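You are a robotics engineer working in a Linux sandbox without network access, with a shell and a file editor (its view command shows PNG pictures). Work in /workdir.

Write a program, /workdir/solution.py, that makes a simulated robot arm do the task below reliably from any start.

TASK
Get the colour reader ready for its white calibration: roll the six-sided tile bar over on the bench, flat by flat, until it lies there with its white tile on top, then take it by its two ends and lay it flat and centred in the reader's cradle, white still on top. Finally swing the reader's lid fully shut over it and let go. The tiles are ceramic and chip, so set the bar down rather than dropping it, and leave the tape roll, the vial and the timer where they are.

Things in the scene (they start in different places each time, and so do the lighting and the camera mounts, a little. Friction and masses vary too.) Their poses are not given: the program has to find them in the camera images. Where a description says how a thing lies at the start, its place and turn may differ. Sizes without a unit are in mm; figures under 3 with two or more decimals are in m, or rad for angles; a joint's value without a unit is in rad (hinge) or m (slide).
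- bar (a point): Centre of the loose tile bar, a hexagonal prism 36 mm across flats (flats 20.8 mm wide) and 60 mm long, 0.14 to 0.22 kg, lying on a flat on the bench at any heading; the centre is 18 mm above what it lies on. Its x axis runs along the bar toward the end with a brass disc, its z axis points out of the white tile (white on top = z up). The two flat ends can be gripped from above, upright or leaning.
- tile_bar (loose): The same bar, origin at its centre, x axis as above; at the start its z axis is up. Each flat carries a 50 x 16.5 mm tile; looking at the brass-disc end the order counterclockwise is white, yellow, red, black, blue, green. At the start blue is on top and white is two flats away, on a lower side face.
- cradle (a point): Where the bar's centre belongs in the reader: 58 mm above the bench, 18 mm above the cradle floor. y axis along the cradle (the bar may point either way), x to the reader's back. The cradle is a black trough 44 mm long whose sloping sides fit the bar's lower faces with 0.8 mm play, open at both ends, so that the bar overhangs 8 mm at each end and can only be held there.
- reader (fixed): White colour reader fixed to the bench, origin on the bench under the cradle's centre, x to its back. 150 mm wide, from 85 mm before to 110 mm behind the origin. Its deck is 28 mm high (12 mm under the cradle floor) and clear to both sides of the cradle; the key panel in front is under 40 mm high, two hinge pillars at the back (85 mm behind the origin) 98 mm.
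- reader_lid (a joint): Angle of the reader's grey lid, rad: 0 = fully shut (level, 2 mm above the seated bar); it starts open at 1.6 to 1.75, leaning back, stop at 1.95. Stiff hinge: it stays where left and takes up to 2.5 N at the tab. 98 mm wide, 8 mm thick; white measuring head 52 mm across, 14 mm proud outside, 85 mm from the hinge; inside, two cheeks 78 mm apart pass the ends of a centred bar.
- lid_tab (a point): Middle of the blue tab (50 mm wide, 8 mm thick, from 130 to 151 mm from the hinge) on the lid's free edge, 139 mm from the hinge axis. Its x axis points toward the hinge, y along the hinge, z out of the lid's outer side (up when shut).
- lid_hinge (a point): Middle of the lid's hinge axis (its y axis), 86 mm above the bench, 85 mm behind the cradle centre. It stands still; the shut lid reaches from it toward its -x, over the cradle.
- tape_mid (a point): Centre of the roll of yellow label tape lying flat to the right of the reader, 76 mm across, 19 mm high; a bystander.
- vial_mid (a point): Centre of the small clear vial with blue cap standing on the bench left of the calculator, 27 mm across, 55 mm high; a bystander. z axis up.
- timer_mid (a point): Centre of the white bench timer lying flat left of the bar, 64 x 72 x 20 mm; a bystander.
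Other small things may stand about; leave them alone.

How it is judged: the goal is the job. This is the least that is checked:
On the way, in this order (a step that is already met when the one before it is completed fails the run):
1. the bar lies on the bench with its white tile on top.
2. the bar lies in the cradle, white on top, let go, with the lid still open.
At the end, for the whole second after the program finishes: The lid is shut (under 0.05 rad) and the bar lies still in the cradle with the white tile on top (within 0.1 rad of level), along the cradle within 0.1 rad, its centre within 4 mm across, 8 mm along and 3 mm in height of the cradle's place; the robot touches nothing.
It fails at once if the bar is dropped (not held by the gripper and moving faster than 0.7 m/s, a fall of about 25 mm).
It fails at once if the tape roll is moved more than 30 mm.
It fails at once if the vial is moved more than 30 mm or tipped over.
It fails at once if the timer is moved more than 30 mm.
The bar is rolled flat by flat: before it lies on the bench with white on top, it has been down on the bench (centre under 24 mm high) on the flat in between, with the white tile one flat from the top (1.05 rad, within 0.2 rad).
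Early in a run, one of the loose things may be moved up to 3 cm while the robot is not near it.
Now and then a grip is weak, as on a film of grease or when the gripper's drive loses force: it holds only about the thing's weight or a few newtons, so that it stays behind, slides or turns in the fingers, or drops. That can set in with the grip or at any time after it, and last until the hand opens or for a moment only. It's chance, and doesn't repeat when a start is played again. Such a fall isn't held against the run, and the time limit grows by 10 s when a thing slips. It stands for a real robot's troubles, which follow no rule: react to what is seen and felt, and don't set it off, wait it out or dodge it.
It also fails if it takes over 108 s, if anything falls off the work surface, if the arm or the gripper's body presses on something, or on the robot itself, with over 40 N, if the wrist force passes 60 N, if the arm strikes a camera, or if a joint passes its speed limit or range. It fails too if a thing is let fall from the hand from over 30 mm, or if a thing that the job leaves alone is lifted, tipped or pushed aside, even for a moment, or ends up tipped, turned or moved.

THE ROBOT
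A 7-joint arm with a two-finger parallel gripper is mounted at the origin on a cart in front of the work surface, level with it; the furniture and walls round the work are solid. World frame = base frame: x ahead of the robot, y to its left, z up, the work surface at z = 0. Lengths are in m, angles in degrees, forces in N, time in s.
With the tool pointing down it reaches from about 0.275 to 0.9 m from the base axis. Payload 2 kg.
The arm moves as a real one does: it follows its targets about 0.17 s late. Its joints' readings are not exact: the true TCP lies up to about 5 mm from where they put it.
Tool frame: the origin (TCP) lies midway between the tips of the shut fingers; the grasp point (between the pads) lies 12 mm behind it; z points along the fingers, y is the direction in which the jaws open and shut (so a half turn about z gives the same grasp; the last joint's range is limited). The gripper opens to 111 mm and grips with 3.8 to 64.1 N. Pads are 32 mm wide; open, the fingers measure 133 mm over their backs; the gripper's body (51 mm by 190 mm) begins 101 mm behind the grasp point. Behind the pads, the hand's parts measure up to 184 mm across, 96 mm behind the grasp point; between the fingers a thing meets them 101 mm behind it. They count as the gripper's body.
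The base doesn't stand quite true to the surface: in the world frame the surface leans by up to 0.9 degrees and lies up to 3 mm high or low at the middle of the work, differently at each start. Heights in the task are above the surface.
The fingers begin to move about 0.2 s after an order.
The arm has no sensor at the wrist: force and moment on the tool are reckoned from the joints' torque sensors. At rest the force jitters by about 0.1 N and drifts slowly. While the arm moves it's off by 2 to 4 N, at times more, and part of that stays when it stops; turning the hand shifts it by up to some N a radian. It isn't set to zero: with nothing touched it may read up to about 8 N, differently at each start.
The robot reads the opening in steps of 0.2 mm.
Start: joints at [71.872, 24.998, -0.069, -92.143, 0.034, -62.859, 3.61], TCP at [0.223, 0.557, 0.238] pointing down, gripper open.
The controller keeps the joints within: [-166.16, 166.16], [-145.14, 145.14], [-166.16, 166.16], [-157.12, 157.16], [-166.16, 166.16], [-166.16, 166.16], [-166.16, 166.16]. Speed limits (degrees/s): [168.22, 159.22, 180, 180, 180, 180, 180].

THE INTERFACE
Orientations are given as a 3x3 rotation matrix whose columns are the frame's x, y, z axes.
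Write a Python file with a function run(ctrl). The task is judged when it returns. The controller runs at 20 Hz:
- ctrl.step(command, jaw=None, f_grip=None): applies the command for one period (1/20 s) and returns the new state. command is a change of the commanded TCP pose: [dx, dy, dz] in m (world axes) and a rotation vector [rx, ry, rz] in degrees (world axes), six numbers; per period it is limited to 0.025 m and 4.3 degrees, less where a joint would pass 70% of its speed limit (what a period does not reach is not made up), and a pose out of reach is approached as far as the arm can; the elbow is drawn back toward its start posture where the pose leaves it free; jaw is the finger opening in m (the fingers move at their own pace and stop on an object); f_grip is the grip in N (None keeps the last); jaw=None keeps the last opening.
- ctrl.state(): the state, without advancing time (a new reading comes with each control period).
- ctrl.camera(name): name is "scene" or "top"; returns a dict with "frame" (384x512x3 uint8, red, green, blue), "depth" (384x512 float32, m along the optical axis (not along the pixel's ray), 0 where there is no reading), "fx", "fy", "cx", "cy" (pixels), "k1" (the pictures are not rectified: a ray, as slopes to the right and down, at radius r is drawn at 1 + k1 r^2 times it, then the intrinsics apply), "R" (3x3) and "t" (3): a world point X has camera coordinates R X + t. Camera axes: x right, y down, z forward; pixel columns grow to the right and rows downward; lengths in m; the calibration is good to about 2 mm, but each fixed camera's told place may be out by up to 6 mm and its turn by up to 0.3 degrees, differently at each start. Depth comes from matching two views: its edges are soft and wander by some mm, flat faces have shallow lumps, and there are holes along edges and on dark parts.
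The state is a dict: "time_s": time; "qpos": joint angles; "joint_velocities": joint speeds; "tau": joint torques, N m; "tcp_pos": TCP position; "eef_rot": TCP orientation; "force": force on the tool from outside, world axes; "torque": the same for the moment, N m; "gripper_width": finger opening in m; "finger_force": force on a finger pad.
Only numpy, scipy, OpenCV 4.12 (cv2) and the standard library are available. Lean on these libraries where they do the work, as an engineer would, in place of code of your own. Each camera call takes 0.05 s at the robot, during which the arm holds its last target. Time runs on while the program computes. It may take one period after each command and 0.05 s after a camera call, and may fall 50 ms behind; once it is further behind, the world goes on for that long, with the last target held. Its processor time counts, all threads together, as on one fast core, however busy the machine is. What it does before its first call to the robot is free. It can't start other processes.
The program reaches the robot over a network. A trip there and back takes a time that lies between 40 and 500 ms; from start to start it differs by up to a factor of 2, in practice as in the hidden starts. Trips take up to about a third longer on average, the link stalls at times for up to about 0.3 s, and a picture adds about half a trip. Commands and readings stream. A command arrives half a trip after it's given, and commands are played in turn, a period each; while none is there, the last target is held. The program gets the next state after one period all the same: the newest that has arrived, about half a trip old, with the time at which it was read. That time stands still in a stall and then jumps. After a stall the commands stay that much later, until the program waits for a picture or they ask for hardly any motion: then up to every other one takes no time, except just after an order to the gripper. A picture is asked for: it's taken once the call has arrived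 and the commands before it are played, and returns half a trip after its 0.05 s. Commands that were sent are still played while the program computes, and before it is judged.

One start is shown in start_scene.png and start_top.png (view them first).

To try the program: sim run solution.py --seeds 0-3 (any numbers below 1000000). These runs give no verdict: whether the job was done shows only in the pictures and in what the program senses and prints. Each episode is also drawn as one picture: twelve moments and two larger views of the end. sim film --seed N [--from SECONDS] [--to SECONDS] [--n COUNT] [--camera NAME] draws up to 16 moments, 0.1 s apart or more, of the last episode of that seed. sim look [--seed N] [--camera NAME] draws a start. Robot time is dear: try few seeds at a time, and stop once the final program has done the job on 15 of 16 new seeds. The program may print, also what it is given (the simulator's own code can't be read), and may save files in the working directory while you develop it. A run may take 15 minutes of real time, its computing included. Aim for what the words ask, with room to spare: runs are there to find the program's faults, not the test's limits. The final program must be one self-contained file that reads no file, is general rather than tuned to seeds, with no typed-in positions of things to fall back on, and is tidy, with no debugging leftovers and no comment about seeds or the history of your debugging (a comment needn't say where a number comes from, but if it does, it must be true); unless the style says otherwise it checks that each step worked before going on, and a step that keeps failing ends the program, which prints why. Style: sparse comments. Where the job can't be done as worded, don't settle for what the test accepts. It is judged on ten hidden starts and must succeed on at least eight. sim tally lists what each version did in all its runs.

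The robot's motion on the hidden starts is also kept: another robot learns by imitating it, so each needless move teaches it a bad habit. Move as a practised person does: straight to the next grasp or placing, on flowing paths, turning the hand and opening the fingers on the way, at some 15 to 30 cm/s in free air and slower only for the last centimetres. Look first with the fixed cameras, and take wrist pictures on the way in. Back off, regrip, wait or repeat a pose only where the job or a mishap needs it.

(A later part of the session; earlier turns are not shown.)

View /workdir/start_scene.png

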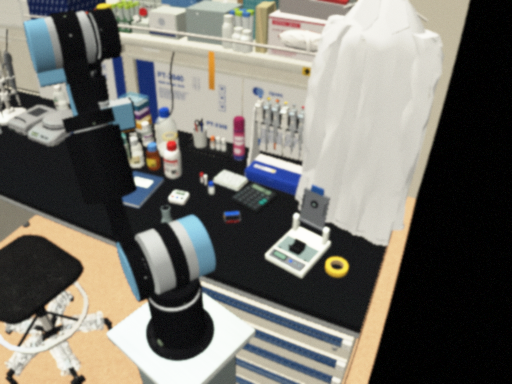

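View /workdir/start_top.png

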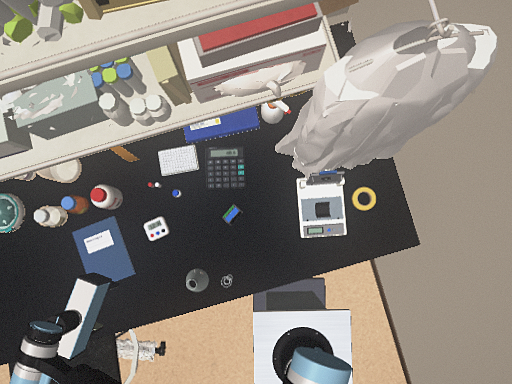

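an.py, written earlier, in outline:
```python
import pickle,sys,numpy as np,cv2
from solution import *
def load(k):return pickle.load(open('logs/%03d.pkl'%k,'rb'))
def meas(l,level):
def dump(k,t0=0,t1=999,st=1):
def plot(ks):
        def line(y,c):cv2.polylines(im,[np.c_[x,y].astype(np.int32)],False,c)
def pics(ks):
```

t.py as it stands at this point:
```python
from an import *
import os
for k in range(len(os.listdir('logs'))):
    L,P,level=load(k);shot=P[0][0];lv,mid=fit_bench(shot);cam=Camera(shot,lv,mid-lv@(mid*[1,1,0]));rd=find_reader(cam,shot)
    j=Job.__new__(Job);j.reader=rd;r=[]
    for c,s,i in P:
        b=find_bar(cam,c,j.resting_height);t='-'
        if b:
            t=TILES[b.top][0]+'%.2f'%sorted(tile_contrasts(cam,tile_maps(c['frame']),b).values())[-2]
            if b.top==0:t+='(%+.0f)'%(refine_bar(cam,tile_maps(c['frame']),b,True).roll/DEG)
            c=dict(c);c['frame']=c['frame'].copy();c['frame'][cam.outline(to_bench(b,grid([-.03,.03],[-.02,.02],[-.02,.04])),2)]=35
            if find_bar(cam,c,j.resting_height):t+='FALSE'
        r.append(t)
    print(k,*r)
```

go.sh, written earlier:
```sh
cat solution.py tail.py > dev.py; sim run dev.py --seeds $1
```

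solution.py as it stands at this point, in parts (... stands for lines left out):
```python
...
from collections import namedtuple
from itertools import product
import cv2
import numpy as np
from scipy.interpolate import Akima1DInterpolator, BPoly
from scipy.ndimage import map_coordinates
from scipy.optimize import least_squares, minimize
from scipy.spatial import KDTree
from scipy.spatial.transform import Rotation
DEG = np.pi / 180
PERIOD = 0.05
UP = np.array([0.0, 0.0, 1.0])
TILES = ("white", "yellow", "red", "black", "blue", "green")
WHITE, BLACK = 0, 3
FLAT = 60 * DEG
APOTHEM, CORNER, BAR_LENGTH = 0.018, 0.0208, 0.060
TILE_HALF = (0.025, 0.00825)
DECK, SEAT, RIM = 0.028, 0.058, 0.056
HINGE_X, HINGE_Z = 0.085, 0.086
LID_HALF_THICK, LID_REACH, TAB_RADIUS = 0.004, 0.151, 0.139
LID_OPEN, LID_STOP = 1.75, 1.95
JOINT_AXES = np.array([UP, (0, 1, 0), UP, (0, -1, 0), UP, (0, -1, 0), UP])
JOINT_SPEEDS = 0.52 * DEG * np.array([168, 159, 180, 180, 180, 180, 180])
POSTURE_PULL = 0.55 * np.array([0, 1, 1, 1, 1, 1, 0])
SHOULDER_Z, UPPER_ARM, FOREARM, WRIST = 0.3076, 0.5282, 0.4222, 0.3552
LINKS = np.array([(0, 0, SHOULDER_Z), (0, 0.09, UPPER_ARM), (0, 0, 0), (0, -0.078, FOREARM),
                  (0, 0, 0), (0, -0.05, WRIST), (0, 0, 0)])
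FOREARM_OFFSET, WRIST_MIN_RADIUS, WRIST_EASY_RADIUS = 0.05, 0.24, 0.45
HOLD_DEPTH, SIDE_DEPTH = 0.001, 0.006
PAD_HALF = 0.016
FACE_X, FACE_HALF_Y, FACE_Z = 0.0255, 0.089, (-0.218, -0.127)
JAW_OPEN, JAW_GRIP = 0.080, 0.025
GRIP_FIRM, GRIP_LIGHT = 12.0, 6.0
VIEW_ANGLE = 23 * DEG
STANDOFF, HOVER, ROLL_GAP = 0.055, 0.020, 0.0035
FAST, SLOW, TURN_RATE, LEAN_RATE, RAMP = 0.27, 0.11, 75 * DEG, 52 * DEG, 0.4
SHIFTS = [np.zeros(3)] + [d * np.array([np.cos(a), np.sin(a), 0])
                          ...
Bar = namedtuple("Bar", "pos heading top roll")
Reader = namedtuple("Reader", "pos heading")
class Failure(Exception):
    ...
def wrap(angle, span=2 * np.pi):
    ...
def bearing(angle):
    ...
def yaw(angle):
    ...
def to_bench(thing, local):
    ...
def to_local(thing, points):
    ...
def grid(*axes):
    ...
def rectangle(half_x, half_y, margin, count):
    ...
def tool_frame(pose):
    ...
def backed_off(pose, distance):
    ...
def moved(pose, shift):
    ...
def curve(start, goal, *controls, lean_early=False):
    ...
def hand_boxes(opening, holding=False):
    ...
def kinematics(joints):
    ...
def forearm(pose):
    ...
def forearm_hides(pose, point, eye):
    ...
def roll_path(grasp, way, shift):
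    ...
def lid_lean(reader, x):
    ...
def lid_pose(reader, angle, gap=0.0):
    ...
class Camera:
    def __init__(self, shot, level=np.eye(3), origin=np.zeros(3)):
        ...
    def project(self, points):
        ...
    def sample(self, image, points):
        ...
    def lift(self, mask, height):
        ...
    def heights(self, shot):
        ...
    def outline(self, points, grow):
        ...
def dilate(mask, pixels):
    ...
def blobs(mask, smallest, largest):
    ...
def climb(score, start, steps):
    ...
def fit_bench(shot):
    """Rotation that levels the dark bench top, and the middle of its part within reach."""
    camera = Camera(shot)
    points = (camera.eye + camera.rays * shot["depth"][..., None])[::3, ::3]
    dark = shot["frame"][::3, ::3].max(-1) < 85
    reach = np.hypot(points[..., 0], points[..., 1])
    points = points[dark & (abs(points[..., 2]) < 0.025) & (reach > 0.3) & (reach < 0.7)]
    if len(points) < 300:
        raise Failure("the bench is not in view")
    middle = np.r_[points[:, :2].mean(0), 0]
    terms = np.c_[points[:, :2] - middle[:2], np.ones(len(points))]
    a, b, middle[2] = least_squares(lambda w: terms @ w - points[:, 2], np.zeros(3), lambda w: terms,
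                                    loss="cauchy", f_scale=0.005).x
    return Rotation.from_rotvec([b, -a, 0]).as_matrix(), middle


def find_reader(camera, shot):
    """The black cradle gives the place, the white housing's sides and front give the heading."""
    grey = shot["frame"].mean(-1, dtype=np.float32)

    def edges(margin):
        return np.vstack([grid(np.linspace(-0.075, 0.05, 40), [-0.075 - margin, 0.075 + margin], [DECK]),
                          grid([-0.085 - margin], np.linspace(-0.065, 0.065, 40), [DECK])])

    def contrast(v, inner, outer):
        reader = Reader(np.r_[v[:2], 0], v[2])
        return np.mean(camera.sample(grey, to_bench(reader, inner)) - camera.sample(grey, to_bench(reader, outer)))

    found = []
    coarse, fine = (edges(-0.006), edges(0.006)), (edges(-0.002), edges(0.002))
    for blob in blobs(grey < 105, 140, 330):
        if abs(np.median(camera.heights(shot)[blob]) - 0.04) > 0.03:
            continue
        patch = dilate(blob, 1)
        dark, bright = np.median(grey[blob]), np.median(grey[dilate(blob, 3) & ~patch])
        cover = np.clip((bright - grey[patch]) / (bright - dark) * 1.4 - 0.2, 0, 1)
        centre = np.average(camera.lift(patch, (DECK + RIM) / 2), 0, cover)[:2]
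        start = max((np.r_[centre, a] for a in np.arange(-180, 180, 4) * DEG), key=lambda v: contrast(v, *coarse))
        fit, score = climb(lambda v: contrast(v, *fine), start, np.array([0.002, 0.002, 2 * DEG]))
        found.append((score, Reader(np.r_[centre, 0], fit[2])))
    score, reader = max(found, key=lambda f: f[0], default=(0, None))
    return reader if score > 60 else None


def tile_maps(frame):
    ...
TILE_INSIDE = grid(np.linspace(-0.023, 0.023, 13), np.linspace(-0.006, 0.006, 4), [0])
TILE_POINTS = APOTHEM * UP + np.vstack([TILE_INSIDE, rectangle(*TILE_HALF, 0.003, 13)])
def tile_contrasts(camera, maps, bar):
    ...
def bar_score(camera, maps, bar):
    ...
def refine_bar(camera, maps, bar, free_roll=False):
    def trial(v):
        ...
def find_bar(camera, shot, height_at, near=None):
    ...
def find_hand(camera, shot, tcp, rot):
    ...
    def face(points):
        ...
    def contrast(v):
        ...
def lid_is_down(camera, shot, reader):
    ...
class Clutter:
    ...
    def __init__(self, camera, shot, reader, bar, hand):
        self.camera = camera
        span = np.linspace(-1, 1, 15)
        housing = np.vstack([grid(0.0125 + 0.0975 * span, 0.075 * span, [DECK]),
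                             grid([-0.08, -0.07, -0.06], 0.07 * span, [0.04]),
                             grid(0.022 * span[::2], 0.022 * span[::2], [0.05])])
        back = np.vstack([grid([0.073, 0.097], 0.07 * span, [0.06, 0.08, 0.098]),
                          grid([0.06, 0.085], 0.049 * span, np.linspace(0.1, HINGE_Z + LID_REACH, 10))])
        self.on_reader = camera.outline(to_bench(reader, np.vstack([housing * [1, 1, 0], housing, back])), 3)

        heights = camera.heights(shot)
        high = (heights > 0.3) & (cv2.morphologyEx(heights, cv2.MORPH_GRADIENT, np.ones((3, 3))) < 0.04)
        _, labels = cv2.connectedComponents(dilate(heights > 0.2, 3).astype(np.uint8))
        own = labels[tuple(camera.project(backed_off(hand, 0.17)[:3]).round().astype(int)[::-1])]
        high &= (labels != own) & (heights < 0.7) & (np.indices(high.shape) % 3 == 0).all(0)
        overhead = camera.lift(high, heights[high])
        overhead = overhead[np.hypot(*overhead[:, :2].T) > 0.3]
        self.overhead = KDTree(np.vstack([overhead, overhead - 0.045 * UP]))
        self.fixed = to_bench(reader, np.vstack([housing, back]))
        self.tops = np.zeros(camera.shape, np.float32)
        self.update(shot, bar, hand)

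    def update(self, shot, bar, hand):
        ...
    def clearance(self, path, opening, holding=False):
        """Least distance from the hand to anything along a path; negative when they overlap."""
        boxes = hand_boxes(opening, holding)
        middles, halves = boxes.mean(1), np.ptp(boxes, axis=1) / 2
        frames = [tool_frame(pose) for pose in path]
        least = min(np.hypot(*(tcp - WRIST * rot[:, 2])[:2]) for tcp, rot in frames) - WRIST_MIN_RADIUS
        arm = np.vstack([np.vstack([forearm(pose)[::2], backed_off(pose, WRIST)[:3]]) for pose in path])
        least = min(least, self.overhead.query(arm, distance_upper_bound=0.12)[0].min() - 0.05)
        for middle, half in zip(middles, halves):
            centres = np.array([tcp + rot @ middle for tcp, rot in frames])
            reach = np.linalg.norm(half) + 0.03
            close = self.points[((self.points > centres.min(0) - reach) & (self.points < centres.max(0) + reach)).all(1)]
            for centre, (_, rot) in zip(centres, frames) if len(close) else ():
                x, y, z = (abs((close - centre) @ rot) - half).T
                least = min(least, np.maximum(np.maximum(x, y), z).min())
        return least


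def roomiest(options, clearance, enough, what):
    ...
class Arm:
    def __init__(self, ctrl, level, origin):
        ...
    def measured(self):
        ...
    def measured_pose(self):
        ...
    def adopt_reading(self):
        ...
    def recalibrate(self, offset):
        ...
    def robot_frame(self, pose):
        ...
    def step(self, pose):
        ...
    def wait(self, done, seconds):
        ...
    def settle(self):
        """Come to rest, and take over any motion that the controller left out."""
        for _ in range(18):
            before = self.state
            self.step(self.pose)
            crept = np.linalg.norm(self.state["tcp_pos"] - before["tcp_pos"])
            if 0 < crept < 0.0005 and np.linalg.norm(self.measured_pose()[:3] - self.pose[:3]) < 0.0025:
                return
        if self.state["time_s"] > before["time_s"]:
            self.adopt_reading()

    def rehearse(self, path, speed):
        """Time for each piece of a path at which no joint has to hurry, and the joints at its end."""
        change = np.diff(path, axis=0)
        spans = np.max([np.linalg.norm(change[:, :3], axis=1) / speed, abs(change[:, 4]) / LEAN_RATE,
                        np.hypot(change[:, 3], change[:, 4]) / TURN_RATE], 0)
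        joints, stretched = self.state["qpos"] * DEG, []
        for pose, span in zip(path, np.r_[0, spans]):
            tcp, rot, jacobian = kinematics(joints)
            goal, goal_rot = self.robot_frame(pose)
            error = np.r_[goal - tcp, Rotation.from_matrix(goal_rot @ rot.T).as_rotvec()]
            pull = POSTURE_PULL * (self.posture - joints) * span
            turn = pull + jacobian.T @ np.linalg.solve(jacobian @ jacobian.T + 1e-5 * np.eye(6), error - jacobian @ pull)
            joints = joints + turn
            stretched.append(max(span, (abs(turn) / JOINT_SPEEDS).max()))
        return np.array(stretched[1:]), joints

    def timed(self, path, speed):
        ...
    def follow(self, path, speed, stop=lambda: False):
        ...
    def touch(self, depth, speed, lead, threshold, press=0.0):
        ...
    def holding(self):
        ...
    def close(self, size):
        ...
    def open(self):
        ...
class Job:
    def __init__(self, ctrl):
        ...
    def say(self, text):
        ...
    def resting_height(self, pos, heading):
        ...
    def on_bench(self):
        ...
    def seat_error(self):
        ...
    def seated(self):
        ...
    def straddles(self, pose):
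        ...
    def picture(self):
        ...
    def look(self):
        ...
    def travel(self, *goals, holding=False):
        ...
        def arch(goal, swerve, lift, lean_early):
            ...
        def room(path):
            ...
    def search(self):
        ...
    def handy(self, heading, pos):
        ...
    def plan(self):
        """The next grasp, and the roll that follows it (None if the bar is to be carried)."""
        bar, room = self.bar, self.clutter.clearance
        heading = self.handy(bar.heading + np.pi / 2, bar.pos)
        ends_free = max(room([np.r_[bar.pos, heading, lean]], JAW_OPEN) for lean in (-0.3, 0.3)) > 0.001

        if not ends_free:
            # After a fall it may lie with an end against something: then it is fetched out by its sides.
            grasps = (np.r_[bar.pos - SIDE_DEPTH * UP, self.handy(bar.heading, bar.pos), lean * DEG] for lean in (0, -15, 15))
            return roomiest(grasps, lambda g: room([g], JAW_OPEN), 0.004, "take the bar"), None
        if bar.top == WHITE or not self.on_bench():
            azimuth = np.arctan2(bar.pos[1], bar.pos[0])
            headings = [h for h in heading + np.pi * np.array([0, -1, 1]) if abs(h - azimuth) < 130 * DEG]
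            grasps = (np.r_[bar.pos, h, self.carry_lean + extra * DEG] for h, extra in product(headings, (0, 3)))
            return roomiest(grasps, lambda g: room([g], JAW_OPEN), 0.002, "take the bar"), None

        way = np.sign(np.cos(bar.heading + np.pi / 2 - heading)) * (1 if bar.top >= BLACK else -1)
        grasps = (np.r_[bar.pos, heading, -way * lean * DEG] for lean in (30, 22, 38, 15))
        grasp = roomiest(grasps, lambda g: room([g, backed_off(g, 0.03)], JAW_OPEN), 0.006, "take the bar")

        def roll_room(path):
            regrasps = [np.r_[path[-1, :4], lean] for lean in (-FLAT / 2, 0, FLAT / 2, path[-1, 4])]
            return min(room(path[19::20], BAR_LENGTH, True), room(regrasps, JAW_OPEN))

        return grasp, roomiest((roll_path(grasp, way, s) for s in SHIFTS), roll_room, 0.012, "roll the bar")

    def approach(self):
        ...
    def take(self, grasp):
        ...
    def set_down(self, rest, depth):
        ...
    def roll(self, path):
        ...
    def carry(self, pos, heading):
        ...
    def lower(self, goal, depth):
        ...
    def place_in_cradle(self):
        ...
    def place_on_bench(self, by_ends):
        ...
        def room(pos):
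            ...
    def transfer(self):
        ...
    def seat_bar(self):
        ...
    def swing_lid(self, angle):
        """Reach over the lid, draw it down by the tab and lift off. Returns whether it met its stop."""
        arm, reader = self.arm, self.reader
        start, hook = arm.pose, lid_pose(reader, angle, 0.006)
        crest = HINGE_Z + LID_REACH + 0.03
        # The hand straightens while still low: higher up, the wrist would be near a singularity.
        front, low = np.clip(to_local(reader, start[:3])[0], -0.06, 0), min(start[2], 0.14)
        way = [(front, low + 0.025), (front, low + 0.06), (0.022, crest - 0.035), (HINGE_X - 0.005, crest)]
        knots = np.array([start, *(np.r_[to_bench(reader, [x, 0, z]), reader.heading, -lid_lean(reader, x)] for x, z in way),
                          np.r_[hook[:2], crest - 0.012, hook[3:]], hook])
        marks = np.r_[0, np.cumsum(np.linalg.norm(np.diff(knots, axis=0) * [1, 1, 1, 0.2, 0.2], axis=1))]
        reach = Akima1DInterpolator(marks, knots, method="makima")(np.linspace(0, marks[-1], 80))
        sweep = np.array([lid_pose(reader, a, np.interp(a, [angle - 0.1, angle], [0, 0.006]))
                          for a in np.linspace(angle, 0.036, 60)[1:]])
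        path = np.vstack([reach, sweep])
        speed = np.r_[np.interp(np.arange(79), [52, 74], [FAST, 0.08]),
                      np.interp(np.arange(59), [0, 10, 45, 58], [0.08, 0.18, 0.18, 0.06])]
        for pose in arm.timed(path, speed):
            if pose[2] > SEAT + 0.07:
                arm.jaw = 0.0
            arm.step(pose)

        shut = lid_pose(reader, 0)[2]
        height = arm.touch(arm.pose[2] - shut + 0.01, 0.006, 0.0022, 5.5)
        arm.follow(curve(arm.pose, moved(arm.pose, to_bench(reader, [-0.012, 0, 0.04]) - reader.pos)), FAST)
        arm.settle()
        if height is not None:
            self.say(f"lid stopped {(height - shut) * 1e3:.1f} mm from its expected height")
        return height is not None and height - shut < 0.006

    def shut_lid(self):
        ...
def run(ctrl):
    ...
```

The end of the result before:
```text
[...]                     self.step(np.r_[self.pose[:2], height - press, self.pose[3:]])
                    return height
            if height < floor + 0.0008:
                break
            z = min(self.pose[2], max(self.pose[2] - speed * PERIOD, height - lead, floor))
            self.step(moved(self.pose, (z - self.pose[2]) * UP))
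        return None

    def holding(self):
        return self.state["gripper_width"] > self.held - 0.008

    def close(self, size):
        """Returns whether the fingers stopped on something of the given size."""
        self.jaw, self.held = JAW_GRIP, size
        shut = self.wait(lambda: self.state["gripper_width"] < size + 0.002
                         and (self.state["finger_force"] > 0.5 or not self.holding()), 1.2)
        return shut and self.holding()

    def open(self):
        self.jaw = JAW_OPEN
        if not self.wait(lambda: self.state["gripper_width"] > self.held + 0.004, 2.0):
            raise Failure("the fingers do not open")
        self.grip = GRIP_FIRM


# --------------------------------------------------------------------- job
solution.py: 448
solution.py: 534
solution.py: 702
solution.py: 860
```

```bash
cd /workdir; python3 - <<'E'
s=open('solution.py').read()
def rep(a,b):
    global s
    assert s.count(a)==1,a
    s=s.replace(a,b)
i=s.index("        for _ in range(18):");j=s.index("    def rehearse")
s=s[:i]+'''        for count in range(60):
            before = self.state["tcp_pos"]
            self.step(self.pose)
            crept = np.linalg.norm(self.state["tcp_pos"] - before)  # Zero while the link stalls.
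            if 0 < crept < 0.0005 and np.linalg.norm(self.measured_pose()[:3] - self.pose[:3]) < 0.0025:
                return
            if 0 < crept < 0.0002 and count > 24:
                self.adopt_reading()
                return

'''+s[j:]
rep(".max(-1) < 85",".max(-1) < 110")
rep("for blob in blobs(grey < 105, 140, 330):\n        if abs(np.median(camera.heights(shot)[blob])","heights = camera.heights(shot)\n    for blob in blobs(grey < 110, 140, 330) + blobs(grey < 85, 140, 330):\n        if abs(np.median(heights[blob])")
rep("""            close = self.points[((self.points > centres.min(0) - reach) & (self.points < centres.max(0) + reach)).all(1)]
""","""            low, high = centres.min(0) - reach, centres.max(0) + reach
            close = self.points[((self.points > low) & (self.points < high)).all(1)]
""")
rep("""            turn = pull + jacobian.T @ np.linalg.solve(jacobian @ jacobian.T + 1e-5 * np.eye(6), error - jacobian @ pull)
""","""            damped = jacobian @ jacobian.T + 1e-5 * np.eye(6)
            turn = pull + jacobian.T @ np.linalg.solve(damped, error - jacobian @ pull)
""")
rep("""            grasps = (np.r_[bar.pos - SIDE_DEPTH * UP, self.handy(bar.heading, bar.pos), lean * DEG] for lean in (0, -15, 15))
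""","""            along = self.handy(bar.heading, bar.pos)
            grasps = (np.r_[bar.pos - SIDE_DEPTH * UP, along, lean * DEG] for lean in (0, -15, 15))
""")
rep("""        knots = np.array([start, *(np.r_[to_bench(reader, [x, 0, z]), reader.heading, -lid_lean(reader, x)] for x, z in way),
                          np.r_[hook[:2], crest - 0.012, hook[3:]], hook])
""","""        over = [np.r_[to_bench(reader, [x, 0, z]), reader.heading, -lid_lean(reader, x)] for x, z in way]
        knots = np.array([start, *over, np.r_[hook[:2], crest - 0.012, hook[3:]], hook])
""")
rep("""        arm = np.vstack([np.vstack([forearm(pose)[::2], backed_off(pose, WRIST)[:3]]) for pose in path])""","""        arm = np.vstack([np.vstack([forearm(pose)[::2], backed_off(pose, WRIST)[:3]]) for pose in path])""")
rep("    # After a fall it may lie with an end against something: then it is fetched out by its sides.","    # With an end too close to something, the bar is first fetched out by its sides.")
open('solution.py','w').write(s)
E
cat > t.py <<'E'
from an import *
import os
S=[load(k)[1][0][0] for k in (0,1,2,3,4,7,8,9,10,11,12,13)]
for shot in S:
    r=[]
    for g in(.7,.85,1,1.2,1.4):
        c=dict(shot);c['frame']=np.clip(shot['frame']*float(g),0,255).astype(np.uint8)
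        lv,mid=fit_bench(c);cam=Camera(c,lv,mid-lv@(mid*[1,1,0]));rd=find_reader(cam,c);b=find_bar(cam,c,lambda *_:.018)
        r.append((rd and '%.1f %.1f %.1f'%(*rd.pos[:2]*1e3,rd.heading/DEG),b and b.top))
    print(r)
E
OMP_NUM_THREADS=1 python3 t.py; sim run solution.py --seeds 100-107
```

```text
[('497.5 -33.5 -14.1', 4), ('497.5 -33.5 -14.1', 4), ('497.5 -33.5 -14.1', 4), ('497.5 -33.5 -14.1', 4), ('497.5 -33.5 -14.1', 4)]
[('480.1 -6.8 -11.7', 4), ('480.2 -6.8 -11.7', 4), ('480.2 -6.8 -11.7', 4), ('480.1 -6.8 -11.7', 4), ('480.2 -6.8 -11.7', None)]
[('518.3 25.2 12.7', 4), ('518.3 25.1 12.6', 4), ('518.3 25.1 12.6', 4), ('518.2 25.1 12.6', 4), ('518.2 25.1 12.7', 4)]
[('449.6 -19.8 -12.2', 4), ('449.6 -19.8 -12.2', 4), ('449.6 -19.8 -12.2', 4), ('449.6 -19.8 -12.2', 4), ('449.6 -19.8 -12.2', None)]
[('468.8 -76.0 2.5', None), ('468.8 -76.0 2.5', 4), ('468.9 -76.0 2.5', 4), (None, 4), (None, None)]
[('445.5 -56.2 -3.3', 4), ('445.5 -56.2 -3.3', 4), ('445.5 -56.2 -3.3', 4), ('445.5 -56.3 -3.3', 4), (None, None)]
[('473.2 8.4 -7.6', 4), ('473.2 8.3 -7.7', 4), ('473.2 8.3 -7.6', 4), ('473.2 8.3 -7.6', 4), (None, None)]
[('450.0 27.8 8.3', None), ('450.1 27.7 8.3', 4), ('450.1 27.7 8.3', 4), ('450.1 27.7 8.2', 4), ('450.2 27.4 8.2', 4)]
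[('422.2 27.3 -6.3', 4), ('422.4 27.1 -6.3', 4), ('422.2 27.3 -6.3', 4), (None, 4), (None, None)]
[('486.6 -14.4 7.9', 4), ('486.6 -14.4 7.9', 4), ('486.6 -14.4 8.0', 4), ('486.5 -14.4 8.0', 4), ('486.7 -15.0 7.9', None)]
[('468.1 -33.8 -10.0', 4), ('468.1 -33.8 -10.1', 4), ('468.2 -33.8 -10.1', 4), ('468.1 -33.8 -10.0', 4), ('468.3 -33.7 -10.1', None)]
[('487.3 -65.1 -13.4', 4), ('487.3 -65.1 -13.4', 4), ('487.3 -65.1 -13.4', 4), ('487.3 -65.1 -13.4', 4), ('487.3 -65.2 -13.5', 4)]
seed 100: ran (28.03 s, 0.68 s of it while the program computed)
  peaks (forces smoothed over 0.04 s; joint_speed as a share of its limit): {'wrist_N': 23.72, 'joint_speed': 0.5}
  printed:
      7.7 s  rolled from blue to green
     12.7 s  rolled from green to white
     18.7 s  let go in the cradle
     18.9 s  bar seated: 0.4 mm across, 0.7 mm along, -0.01 rad askew
     26.4 s  lid stopped -1.5 mm from its expected height
     26.4 s  lid shut
seed 101: ran (37.23 s, 1.26 s of it while the program computed)
  peaks (forces smoothed over 0.04 s; joint_speed as a share of its limit): {'wrist_N': 33.77, 'joint_speed': 0.5}
  printed:
      8.9 s  rolled from blue to green
     13.7 s  rolled from green to green
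     19.4 s  rolled from green to white
     26.6 s  let go in the cradle
     27.0 s  bar seated: -0.9 mm across, -0.8 mm along, 0.00 rad askew
     35.5 s  lid stopped -4.3 mm from its expected height
     35.5 s  lid shut
seed 102: ran (23.21 s, 0.54 s of it while the program computed)
  peaks (forces smoothed over 0.04 s; joint_speed as a share of its limit): {'wrist_N': 11.62, 'joint_speed': 0.51}
  printed:
     14.2 s  rolled from blue to green
     19.6 s  rolled from green to white
    stopped: no room to move the hand
seed 103: ran (32.84 s, 1.03 s of it while the program computed)
  peaks (forces smoothed over 0.04 s; joint_speed as a share of its limit): {'wrist_N': 23.28, 'joint_speed': 0.54}
  printed:
     11.6 s  rolled from blue to green
     17.0 s  rolled from green to white
     23.4 s  let go in the cradle
     23.6 s  bar seated: 0.3 mm across, 0.2 mm along, 0.01 rad askew
     31.2 s  lid stopped -2.1 mm from its expected height
     31.2 s  lid shut
seed 104: ran (30.52 s, 0.46 s of it while the program computed)
  peaks (forces smoothed over 0.04 s; joint_speed as a share of its limit): {'wrist_N': 23.09, 'joint_speed': 0.52}
  printed:
      8.4 s  rolled from blue to green
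     13.9 s  rolled from green to white
     20.8 s  let go in the cradle
     21.1 s  bar seated: 0.1 mm across, -0.3 mm along, 0.00 rad askew
     28.8 s  lid stopped -1.6 mm from its expected height
     28.8 s  lid shut
seed 105: ran (36.01 s, 1.02 s of it while the program computed)
  peaks (forces smoothed over 0.04 s; joint_speed as a share of its limit): {'wrist_N': 21.3, 'joint_speed': 0.5}
  printed:
     15.3 s  rolled from blue to green
     20.6 s  rolled from green to white
     27.5 s  let go in the cradle
     27.7 s  bar seated: 0.2 mm across, 0.1 mm along, -0.00 rad askew
     34.4 s  lid stopped 0.4 mm from its expected height
     34.4 s  lid shut
seed 106: ran (29.62 s, 0.48 s of it while the program computed)
  peaks (forces smoothed over 0.04 s; joint_speed as a share of its limit): {'wrist_N': 25.8, 'joint_speed': 0.51}
  printed:
      8.6 s  rolled from blue to green
     13.9 s  rolled from green to white
     20.8 s  let go in the cradle
     21.2 s  bar seated: -0.4 mm across, -0.6 mm along, 0.01 rad askew
     28.0 s  lid stopped -0.8 mm from its expected height
     28.0 s  lid shut
seed 107: ran (28.05 s, 1.07 s of it while the program computed)
  peaks (forces smoothed over 0.04 s; joint_speed as a share of its limit): {'wrist_N': 26.12, 'joint_speed': 0.51}
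  printed:
      8.4 s  rolled from blue to green
     13.7 s  rolled from green to white
     19.3 s  let go in the cradle
     19.6 s  bar seated: 0.8 mm across, 0.7 mm along, 0.01 rad askew
     26.4 s  lid stopped -0.1 mm from its expected height
     26.4 s  lid shut
seed 100 drawn, picture: /workdir/pics/film_34_100.png
seed 101 drawn, picture: /workdir/pics/film_34_101.png
seed 102 drawn, picture: /workdir/pics/film_34_102.png
seed 103 drawn, picture: /workdir/pics/film_34_103.png
seed 104 drawn, picture: /workdir/pics/film_34_104.png
seed 105 drawn, picture: /workdir/pics/film_34_105.png
seed 106 drawn, picture: /workdir/pics/film_34_106.png
seed 107 drawn, picture: /workdir/pics/film_34_107.png
8 run
```

```bash
cd /workdir; sh go.sh 102-103 | grep -E "seed|log|stop"; sh go.sh 105-105| grep -E "seed|log|stop"; python3 -c "
from an import *
np.set_printoptions(suppress=True,linewidth=200)
K=[16,17,18]
for k in K:
  survey(k);L,P,lv=load(k);print([(L[i-1][1]*[1e3,1e3,1e3,1/DEG,1/DEG]).round() for c,s,i in P[1:5]])
plot(K)
cv2.imwrite('pics/q.png',np.vstack([np.hstack([cv2.resize(c['frame'][90:310,90:340,::-1],None,fx=1.5,fy=1.5) for c,s,i in load(k)[1][:4]]) for k in K]))"
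```

View /workdir/pics/q.png

View /workdir/pics/p.png

```text
seed 102: ran (24.24 s, 0.56 s of it while the program computed)
    stopped: no room to move the hand
    log 16
seed 103: ran (31.94 s, 0.53 s of it while the program computed)
     30.3 s  lid stopped -2.1 mm from its expected height
    log 17
seed 102 drawn, picture: /workdir/pics/film_36_102.png
seed 103 drawn, picture: /workdir/pics/film_36_103.png
seed 105: ran (34.11 s, 0.57 s of it while the program computed)
     32.5 s  lid stopped 2.7 mm from its expected height
    log 18
seed 105 drawn, picture: /workdir/pics/film_37_105.png
log 16 reader [ 0.454 -0.013] 174 tilt [-0.54 -0.73]
  t3.3 [112. -30.] [5.4 5.7] depth dz 4.8 z0 0.0 res [-0.   1.9  1.7  0.2 -0. ] q [   0.   32.   11. -114.   34.  -46. -129.]
  t5.4 [ 99. -21.] [5.2 6.8] depth dz 6.9 z0 0.1 res [ 0.1 -0.1  0.5 -0.  -0. ] q [  25.   19.    5. -121.   32.  -36.  -94.]
  t7.9 [68.  1.] None depth dz nan z0 0.1 res [ 0.4  0.4  1.9  0.  -0.2] q [ 71.  24.   1. -94.  -1. -62.   5.]
  t15.4 [111.  30.] [4. 7.] depth dz 1.4 z0 0.1 res [ 0.3  0.6  0.7  0.  -0.1] q [  73.   51.  -28. -112.   -7.  -36.  -53.]
  t20.7 [111.  30.] [4.  7.2] depth dz -0.9 z0 0.1 res [ 0.3  0.4  0.6 -0.  -0.1] q [  71.   49.  -24. -110.  -12.  -39.  -50.]
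[array([442., 216.,  72., 112., -30.]), array([381., 323., 130.,  99., -21.]), array([225., 560., 235.,  68.,   1.]), array([409., 239.,  13., 111.,  30.])]
log 17 reader [ 0.428 -0.051] 11 tilt [-0.79 -0.52]
  t3.5 [-47.  22.] [ 0.8 14.2] depth dz 1.3 z0 0.0 res [-0.   1.9  1.1  0.2 -0.1] q [  15.   37.   -8. -104.   29.  -55.   35.]
  t5.3 [-13.  16.] None depth dz nan z0 0.1 res [ 0.6 -0.6  0.5 -0.1 -0. ] q [  31.   27.    1. -107.   13.  -57.   36.]
  t10.9 [-46. -38.] [-0.9 12.7] depth dz -0.1 z0 0.1 res [-0.  -0.3  0.3 -0.  -0.1] q [  84.   63.  -44. -122.    4.  -13.  100.]
  t16.2 [-46. -38.] [-0.8 12.7] depth dz 1.0 z0 0.2 res [ 0.2 -0.   0.4 -0.  -0. ] q [  84.   62.  -43. -121.   -3.  -14.  107.]
  t20.6 [ 11. -21.] [ 2.3 11. ] depth dz -2.2 z0 0.2 res [ 0.4  0.1  0.7  0.  -0.1] q [ -18.   18.    7. -148.  -48.    9.   25.]
  t22.7 [ 11. -21.] [ 2.4 10.9] depth dz -8.0 z0 0.2 res [ 0.3  0.   0.4  0.  -0.1] q [ -13.   22.    1. -148.  -39.   13.   17.]
  t30.6 [11. -8.] None depth dz nan z0 -0.8 res [-0.  -0.1  0.1  0.   0. ] q [  -5.   10.   -4. -135.    9.  -27.  -28.]
[array([465., 159.,  69., -47.,  22.]), array([394., 289., 130., -13.,  16.]), array([438., 179.,  17., -46., -38.]), array([440., 190.,  17., -46., -38.])]
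log 18 reader [0.494 0.01 ] 0 tilt [ 0.06 -0.24]
  t3.2 [ 98. -30.] [ 4.8 10.2] depth dz -0.7 z0 0.0 res [-0.3  1.4  0.5  0.2 -0. ] q [  -2.   32.   13. -113.   37.  -41. -119.]
  t5.1 [ 89. -21.] [5.4 8.9] depth dz -14.8 z0 0.0 res [ 0.6 -0.9  0.  -0.1  0. ] q [  24.   20.    6. -120.   31.  -33.  -85.]
  t7.5 [68.  0.] None depth dz nan z0 0.0 res [ 0.5 -0.2  0.4 -0.  -0. ] q [ 71.  24.   2. -94.  -1. -62.   4.]
  t14.2 [99. 30.] [4.2 9.7] depth dz -1.8 z0 0.0 res [ 0.2  0.1  0.1  0.  -0. ] q [ 60.  53. -21. -95.  -9. -52. -47.]
  t19.5 [99. 30.] [3.9 9.5] depth dz -5.4 z0 -0.9 res [ 0.2  0.1 -0.3  0.  -0. ] q [ 58.  52. -15. -94. -14. -55. -42.]
  t24.6 [  0. -25.] [ 5.  10.6] depth dz -2.9 z0 -0.9 res [ 0.2  1.3  0.4  0.2 -0. ] q [   7.   22.   -2. -135.   30.    2.  -25.]
  t26.2 [  0. -25.] [ 5.  10.5] depth dz -4.1 z0 -0.9 res [ 0.2  0.1  0.   0.  -0. ] q [   5.   24.    0. -136.   23.    5.  -18.]
  t32.8 [ 0. -8.] None depth dz nan z0 -0.9 res [-0.1 -0.5 -0.2 -0.1  0. ] q [  15.   16.  -11. -127.    5.  -30.   -0.]
[array([487., 214.,  72.,  98., -30.]), array([411., 324., 130.,  89., -21.]), array([223., 558., 238.,  68.,   0.]), array([488., 277.,  19.,  99.,  30.])]
```

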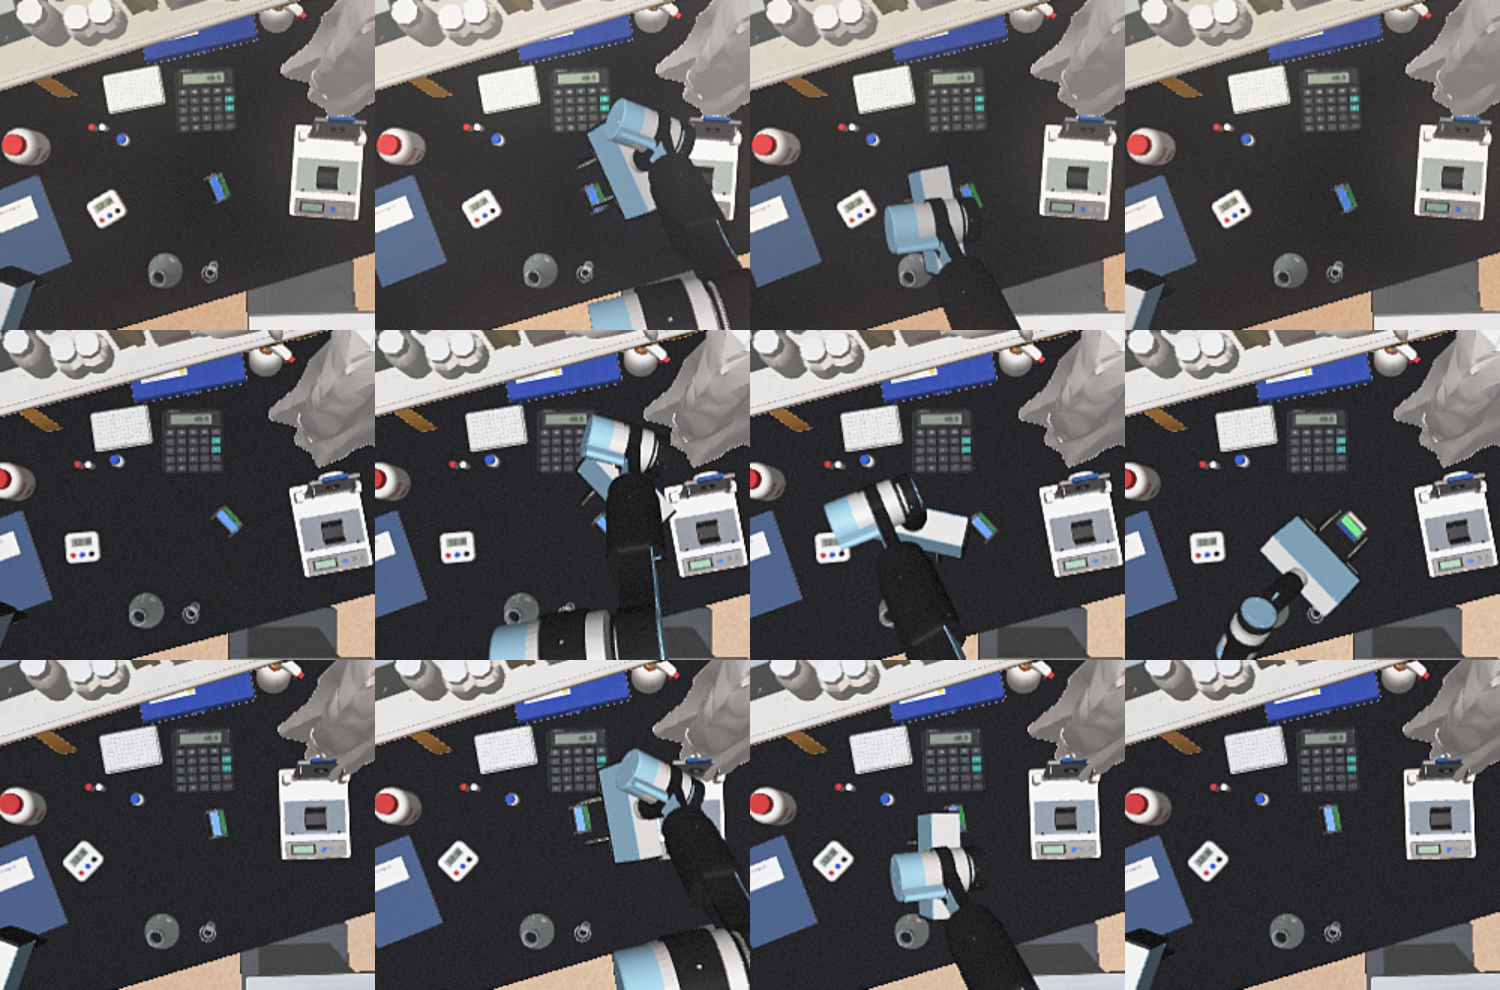

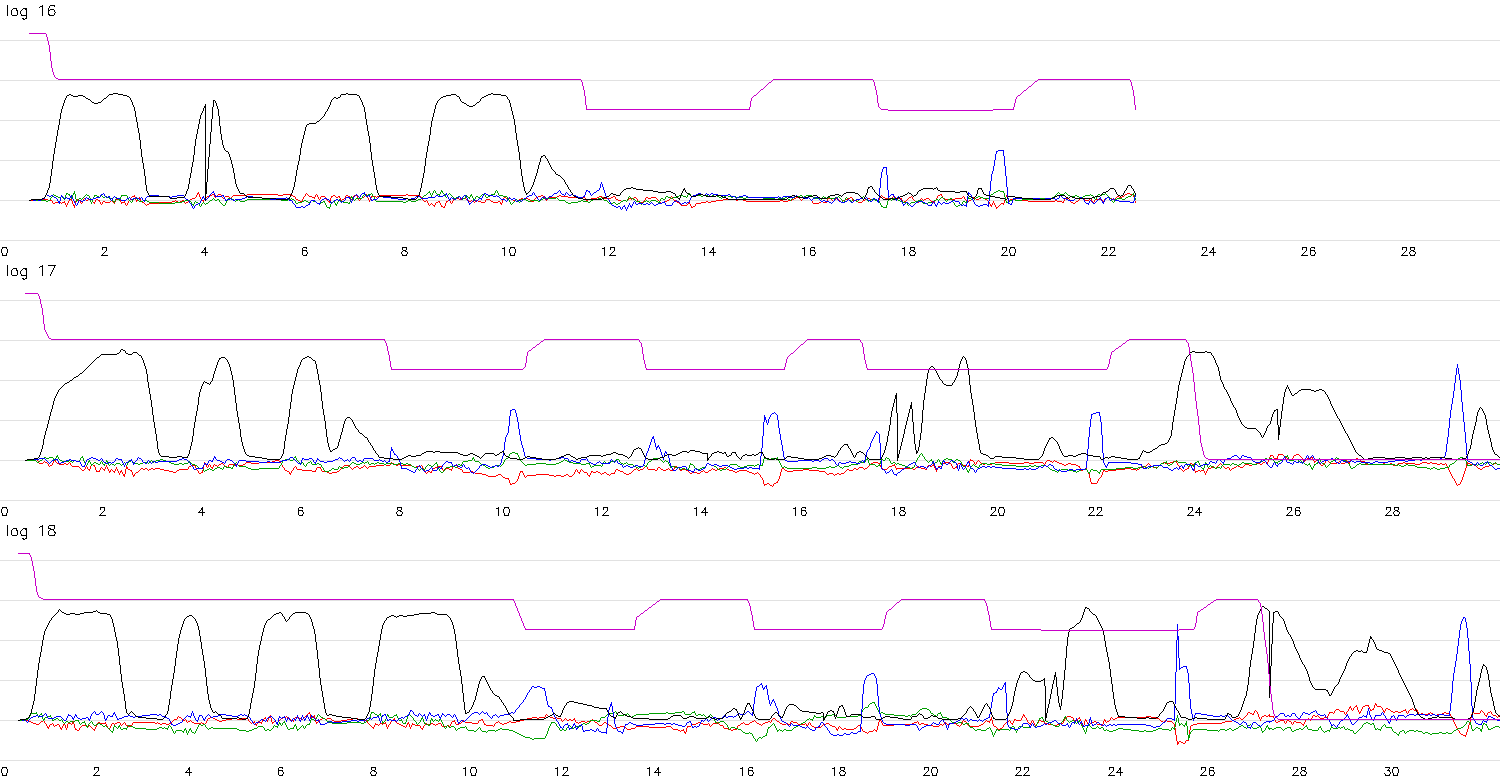

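```bash
cd /workdir; python3 -c "
from an import *
np.set_printoptions(suppress=True,linewidth=200)
ims=[]
for k in(16,18):
  L,P,level=load(k);shot=P[0][0];lv,mid=fit_bench(shot);cam=Camera(shot,lv,mid-lv@(mid*[1,1,0]));c=P[1][0]
  b=find_bar(cam,P[3][0],lambda *_:.018);u,v=cam.project(b.pos).round().astype(int);sl=np.s_[v-20:v+20,u-20:u+20];m=tile_maps(c['frame']);H=cam.heights(c)
  print(b,find_bar(cam,P[0][0],lambda *_:.018),tile_contrasts(cam,m,b))
  g=lambda a:cv2.cvtColor((np.clip(a,0,1)*255).astype(np.uint8),cv2.COLOR_GRAY2BGR)
  ims.append(cv2.resize(np.hstack([c['frame'][sl][...,::-1],g(m[4][sl]),g(m[5][sl]),g(H[sl]/.26)]),None,fx=9,fy=9,interpolation=0))
cv2.imwrite('pics/a.png',np.vstack(ims));dump(18,21.2,22.2,2);dump(18,24.9,26.2)"
```

View /workdir/pics/a.png

```text
Bar(pos=array([0.41691116, 0.21991664, 0.018     ]), heading=np.float64(0.3707794670407971), top=4, roll=0.0) Bar(pos=array([0.43985513, 0.22315801, 0.018     ]), heading=np.float64(0.388715279037167), top=4, roll=0.0) {0: np.float32(0.71918315), 1: np.float32(0.46932542)}
Bar(pos=array([0.50151003, 0.24573107, 0.018     ]), heading=np.float64(0.15644385640476222), top=4, roll=0.0) Bar(pos=array([0.49058989, 0.22250939, 0.018     ]), heading=np.float64(0.14296354252686572), top=4, roll=0.0) {0: np.float32(0.49264932), 1: np.float32(0.7706838)}
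21.29 wait<close             [483.9 298.5  18.   98.7 -24.9] z19.1 [-0.3 -1.9  0.8] w80.1 f0.0
21.39 wait<close             [483.9 298.5  18.   98.7 -24.9] z18.9 [ 0.7 -1.7  1.7] w77.9 f0.0
21.49 wait<close             [483.9 298.5  18.   98.7 -24.9] z18.6 [ 1.5 -2.1  5. ] w60.1 f12.0
21.59 follow<travel          [483.9 298.5  18.8  98.3 -24.9] z18.6 [-1.2 -1.8  8.1] w60.1 f12.0
21.69 follow<travel          [483.9 298.5  23.5  96.  -24.9] z18.6 [-1.4 -1.8  8.9] w60.1 f12.0
21.79 follow<travel          [483.9 298.5  33.3  90.9 -24.9] z18.6 [-0.1 -1.8 10.6] w60.1 f11.9
21.89 follow<travel          [483.9 298.   45.5  83.8 -24.9] z19.5 [ 0.6 -1.9 -0.6] w60.1 f12.0
21.99 follow<travel          [484.  296.8  56.9  76.4 -24.9] z24.6 [ 0.9 -1.4 -1.2] w60.1 f12.0
22.09 follow<travel          [484.  294.6  66.9  69.  -24.9] z34.5 [ 0.6 -1.  -0.9] w60.1 f12.0
22.19 follow<travel          [484.2 290.9  75.7  61.6 -24.9] z46.4 [ 2.2 -1.3  0.3] w60.1 f12.0
24.92 follow<lower           [495.8   9.4  76.9   0.1 -24.9] z78.3 [ 1.5 -2.3 -0.3] w59.9 f12.0
24.97 follow<lower           [496.1   8.9  75.4   0.1 -24.9] z78.2 [ 1.4 -2.3 -0.5] w59.9 f12.0
25.02 follow<lower           [496.4   8.6  73.4   0.1 -24.9] z78.1 [ 1.5 -2.1 -0.6] w59.9 f12.0
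25.07 follow<lower           [496.6   8.3  71.    0.1 -24.9] z78.0 [ 1.2 -1.7 -0.4] w59.9 f12.0
25.12 follow<lower           [496.6   8.2  68.6   0.1 -24.9] z77.7 [ 1.2 -1.6 -0.3] w59.9 f12.0
25.17 follow<lower           [496.7   8.1  66.5   0.1 -24.9] z77.1 [ 0.6 -1.4 -0.2] w59.9 f12.0
25.22 follow<lower           [496.7   8.1  64.9   0.1 -24.9] z76.0 [ 0.2 -1.9  0.5] w59.9 f12.0
25.27 follow<lower           [496.7   8.   63.9   0.1 -24.9] z74.3 [ 0.7 -1.7  0.9] w59.9 f12.0
25.32 follow<lower           [496.7   8.   63.3   0.1 -24.9] z72.2 [ 0.4 -1.8  1.4] w59.9 f12.0
25.37 follow<lower           [496.7   8.   63.1   0.1 -24.9] z69.9 [ 0.4 -2.1  1.5] w59.9 f12.0
25.42 follow<lower           [496.7   8.   63.    0.1 -24.9] z67.7 [ 0.2 -1.3  1.4] w59.9 f12.0
25.47 touch<set_down         [496.7   8.   62.7   0.1 -24.9] z65.8 [-0.3 -1.7  1. ] w59.9 f12.0
25.52 touch<set_down         [496.7   8.   62.1   0.1 -24.9] z64.8 [-5.5  1.8 25.1] w59.9 f12.0
25.57 touch<set_down         [496.7   8.   63.8   0.1 -24.9] z64.3 [-4.5 -0.8 13.7] w60.1 f6.0
25.62 wait<open              [496.7   8.   63.8   0.1 -24.9] z64.0 [-4.8 -0.2 14.4] w60.1 f6.0
25.67 wait<open              [496.7   8.   63.8   0.1 -24.9] z63.8 [-5.1 -1.1 14.5] w60.1 f6.0
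25.72 wait<open              [496.7   8.   63.8   0.1 -24.9] z63.5 [-4.3  0.4 14.5] w60.1 f6.0
25.77 wait<open              [496.7   8.   63.8   0.1 -24.9] z63.5 [-4.4 -4.2 12.3] w60.1 f6.0
25.82 wait<open              [496.7   8.   63.8   0.1 -24.9] z63.5 [-0.9 -2.5  4.5] w60.1 f6.0
25.87 wait<open              [496.7   8.   63.8   0.1 -24.9] z63.6 [-0.3 -1.7  1.2] w60.1 f6.0
25.92 wait<open              [496.7   8.   63.8   0.1 -24.9] z63.6 [-0.5 -1.7  2.8] w62.1 f0.0
25.97 wait<open              [496.7   8.   63.8   0.1 -24.9] z63.7 [-0.2 -1.8  2.7] w71.5 f0.0
```

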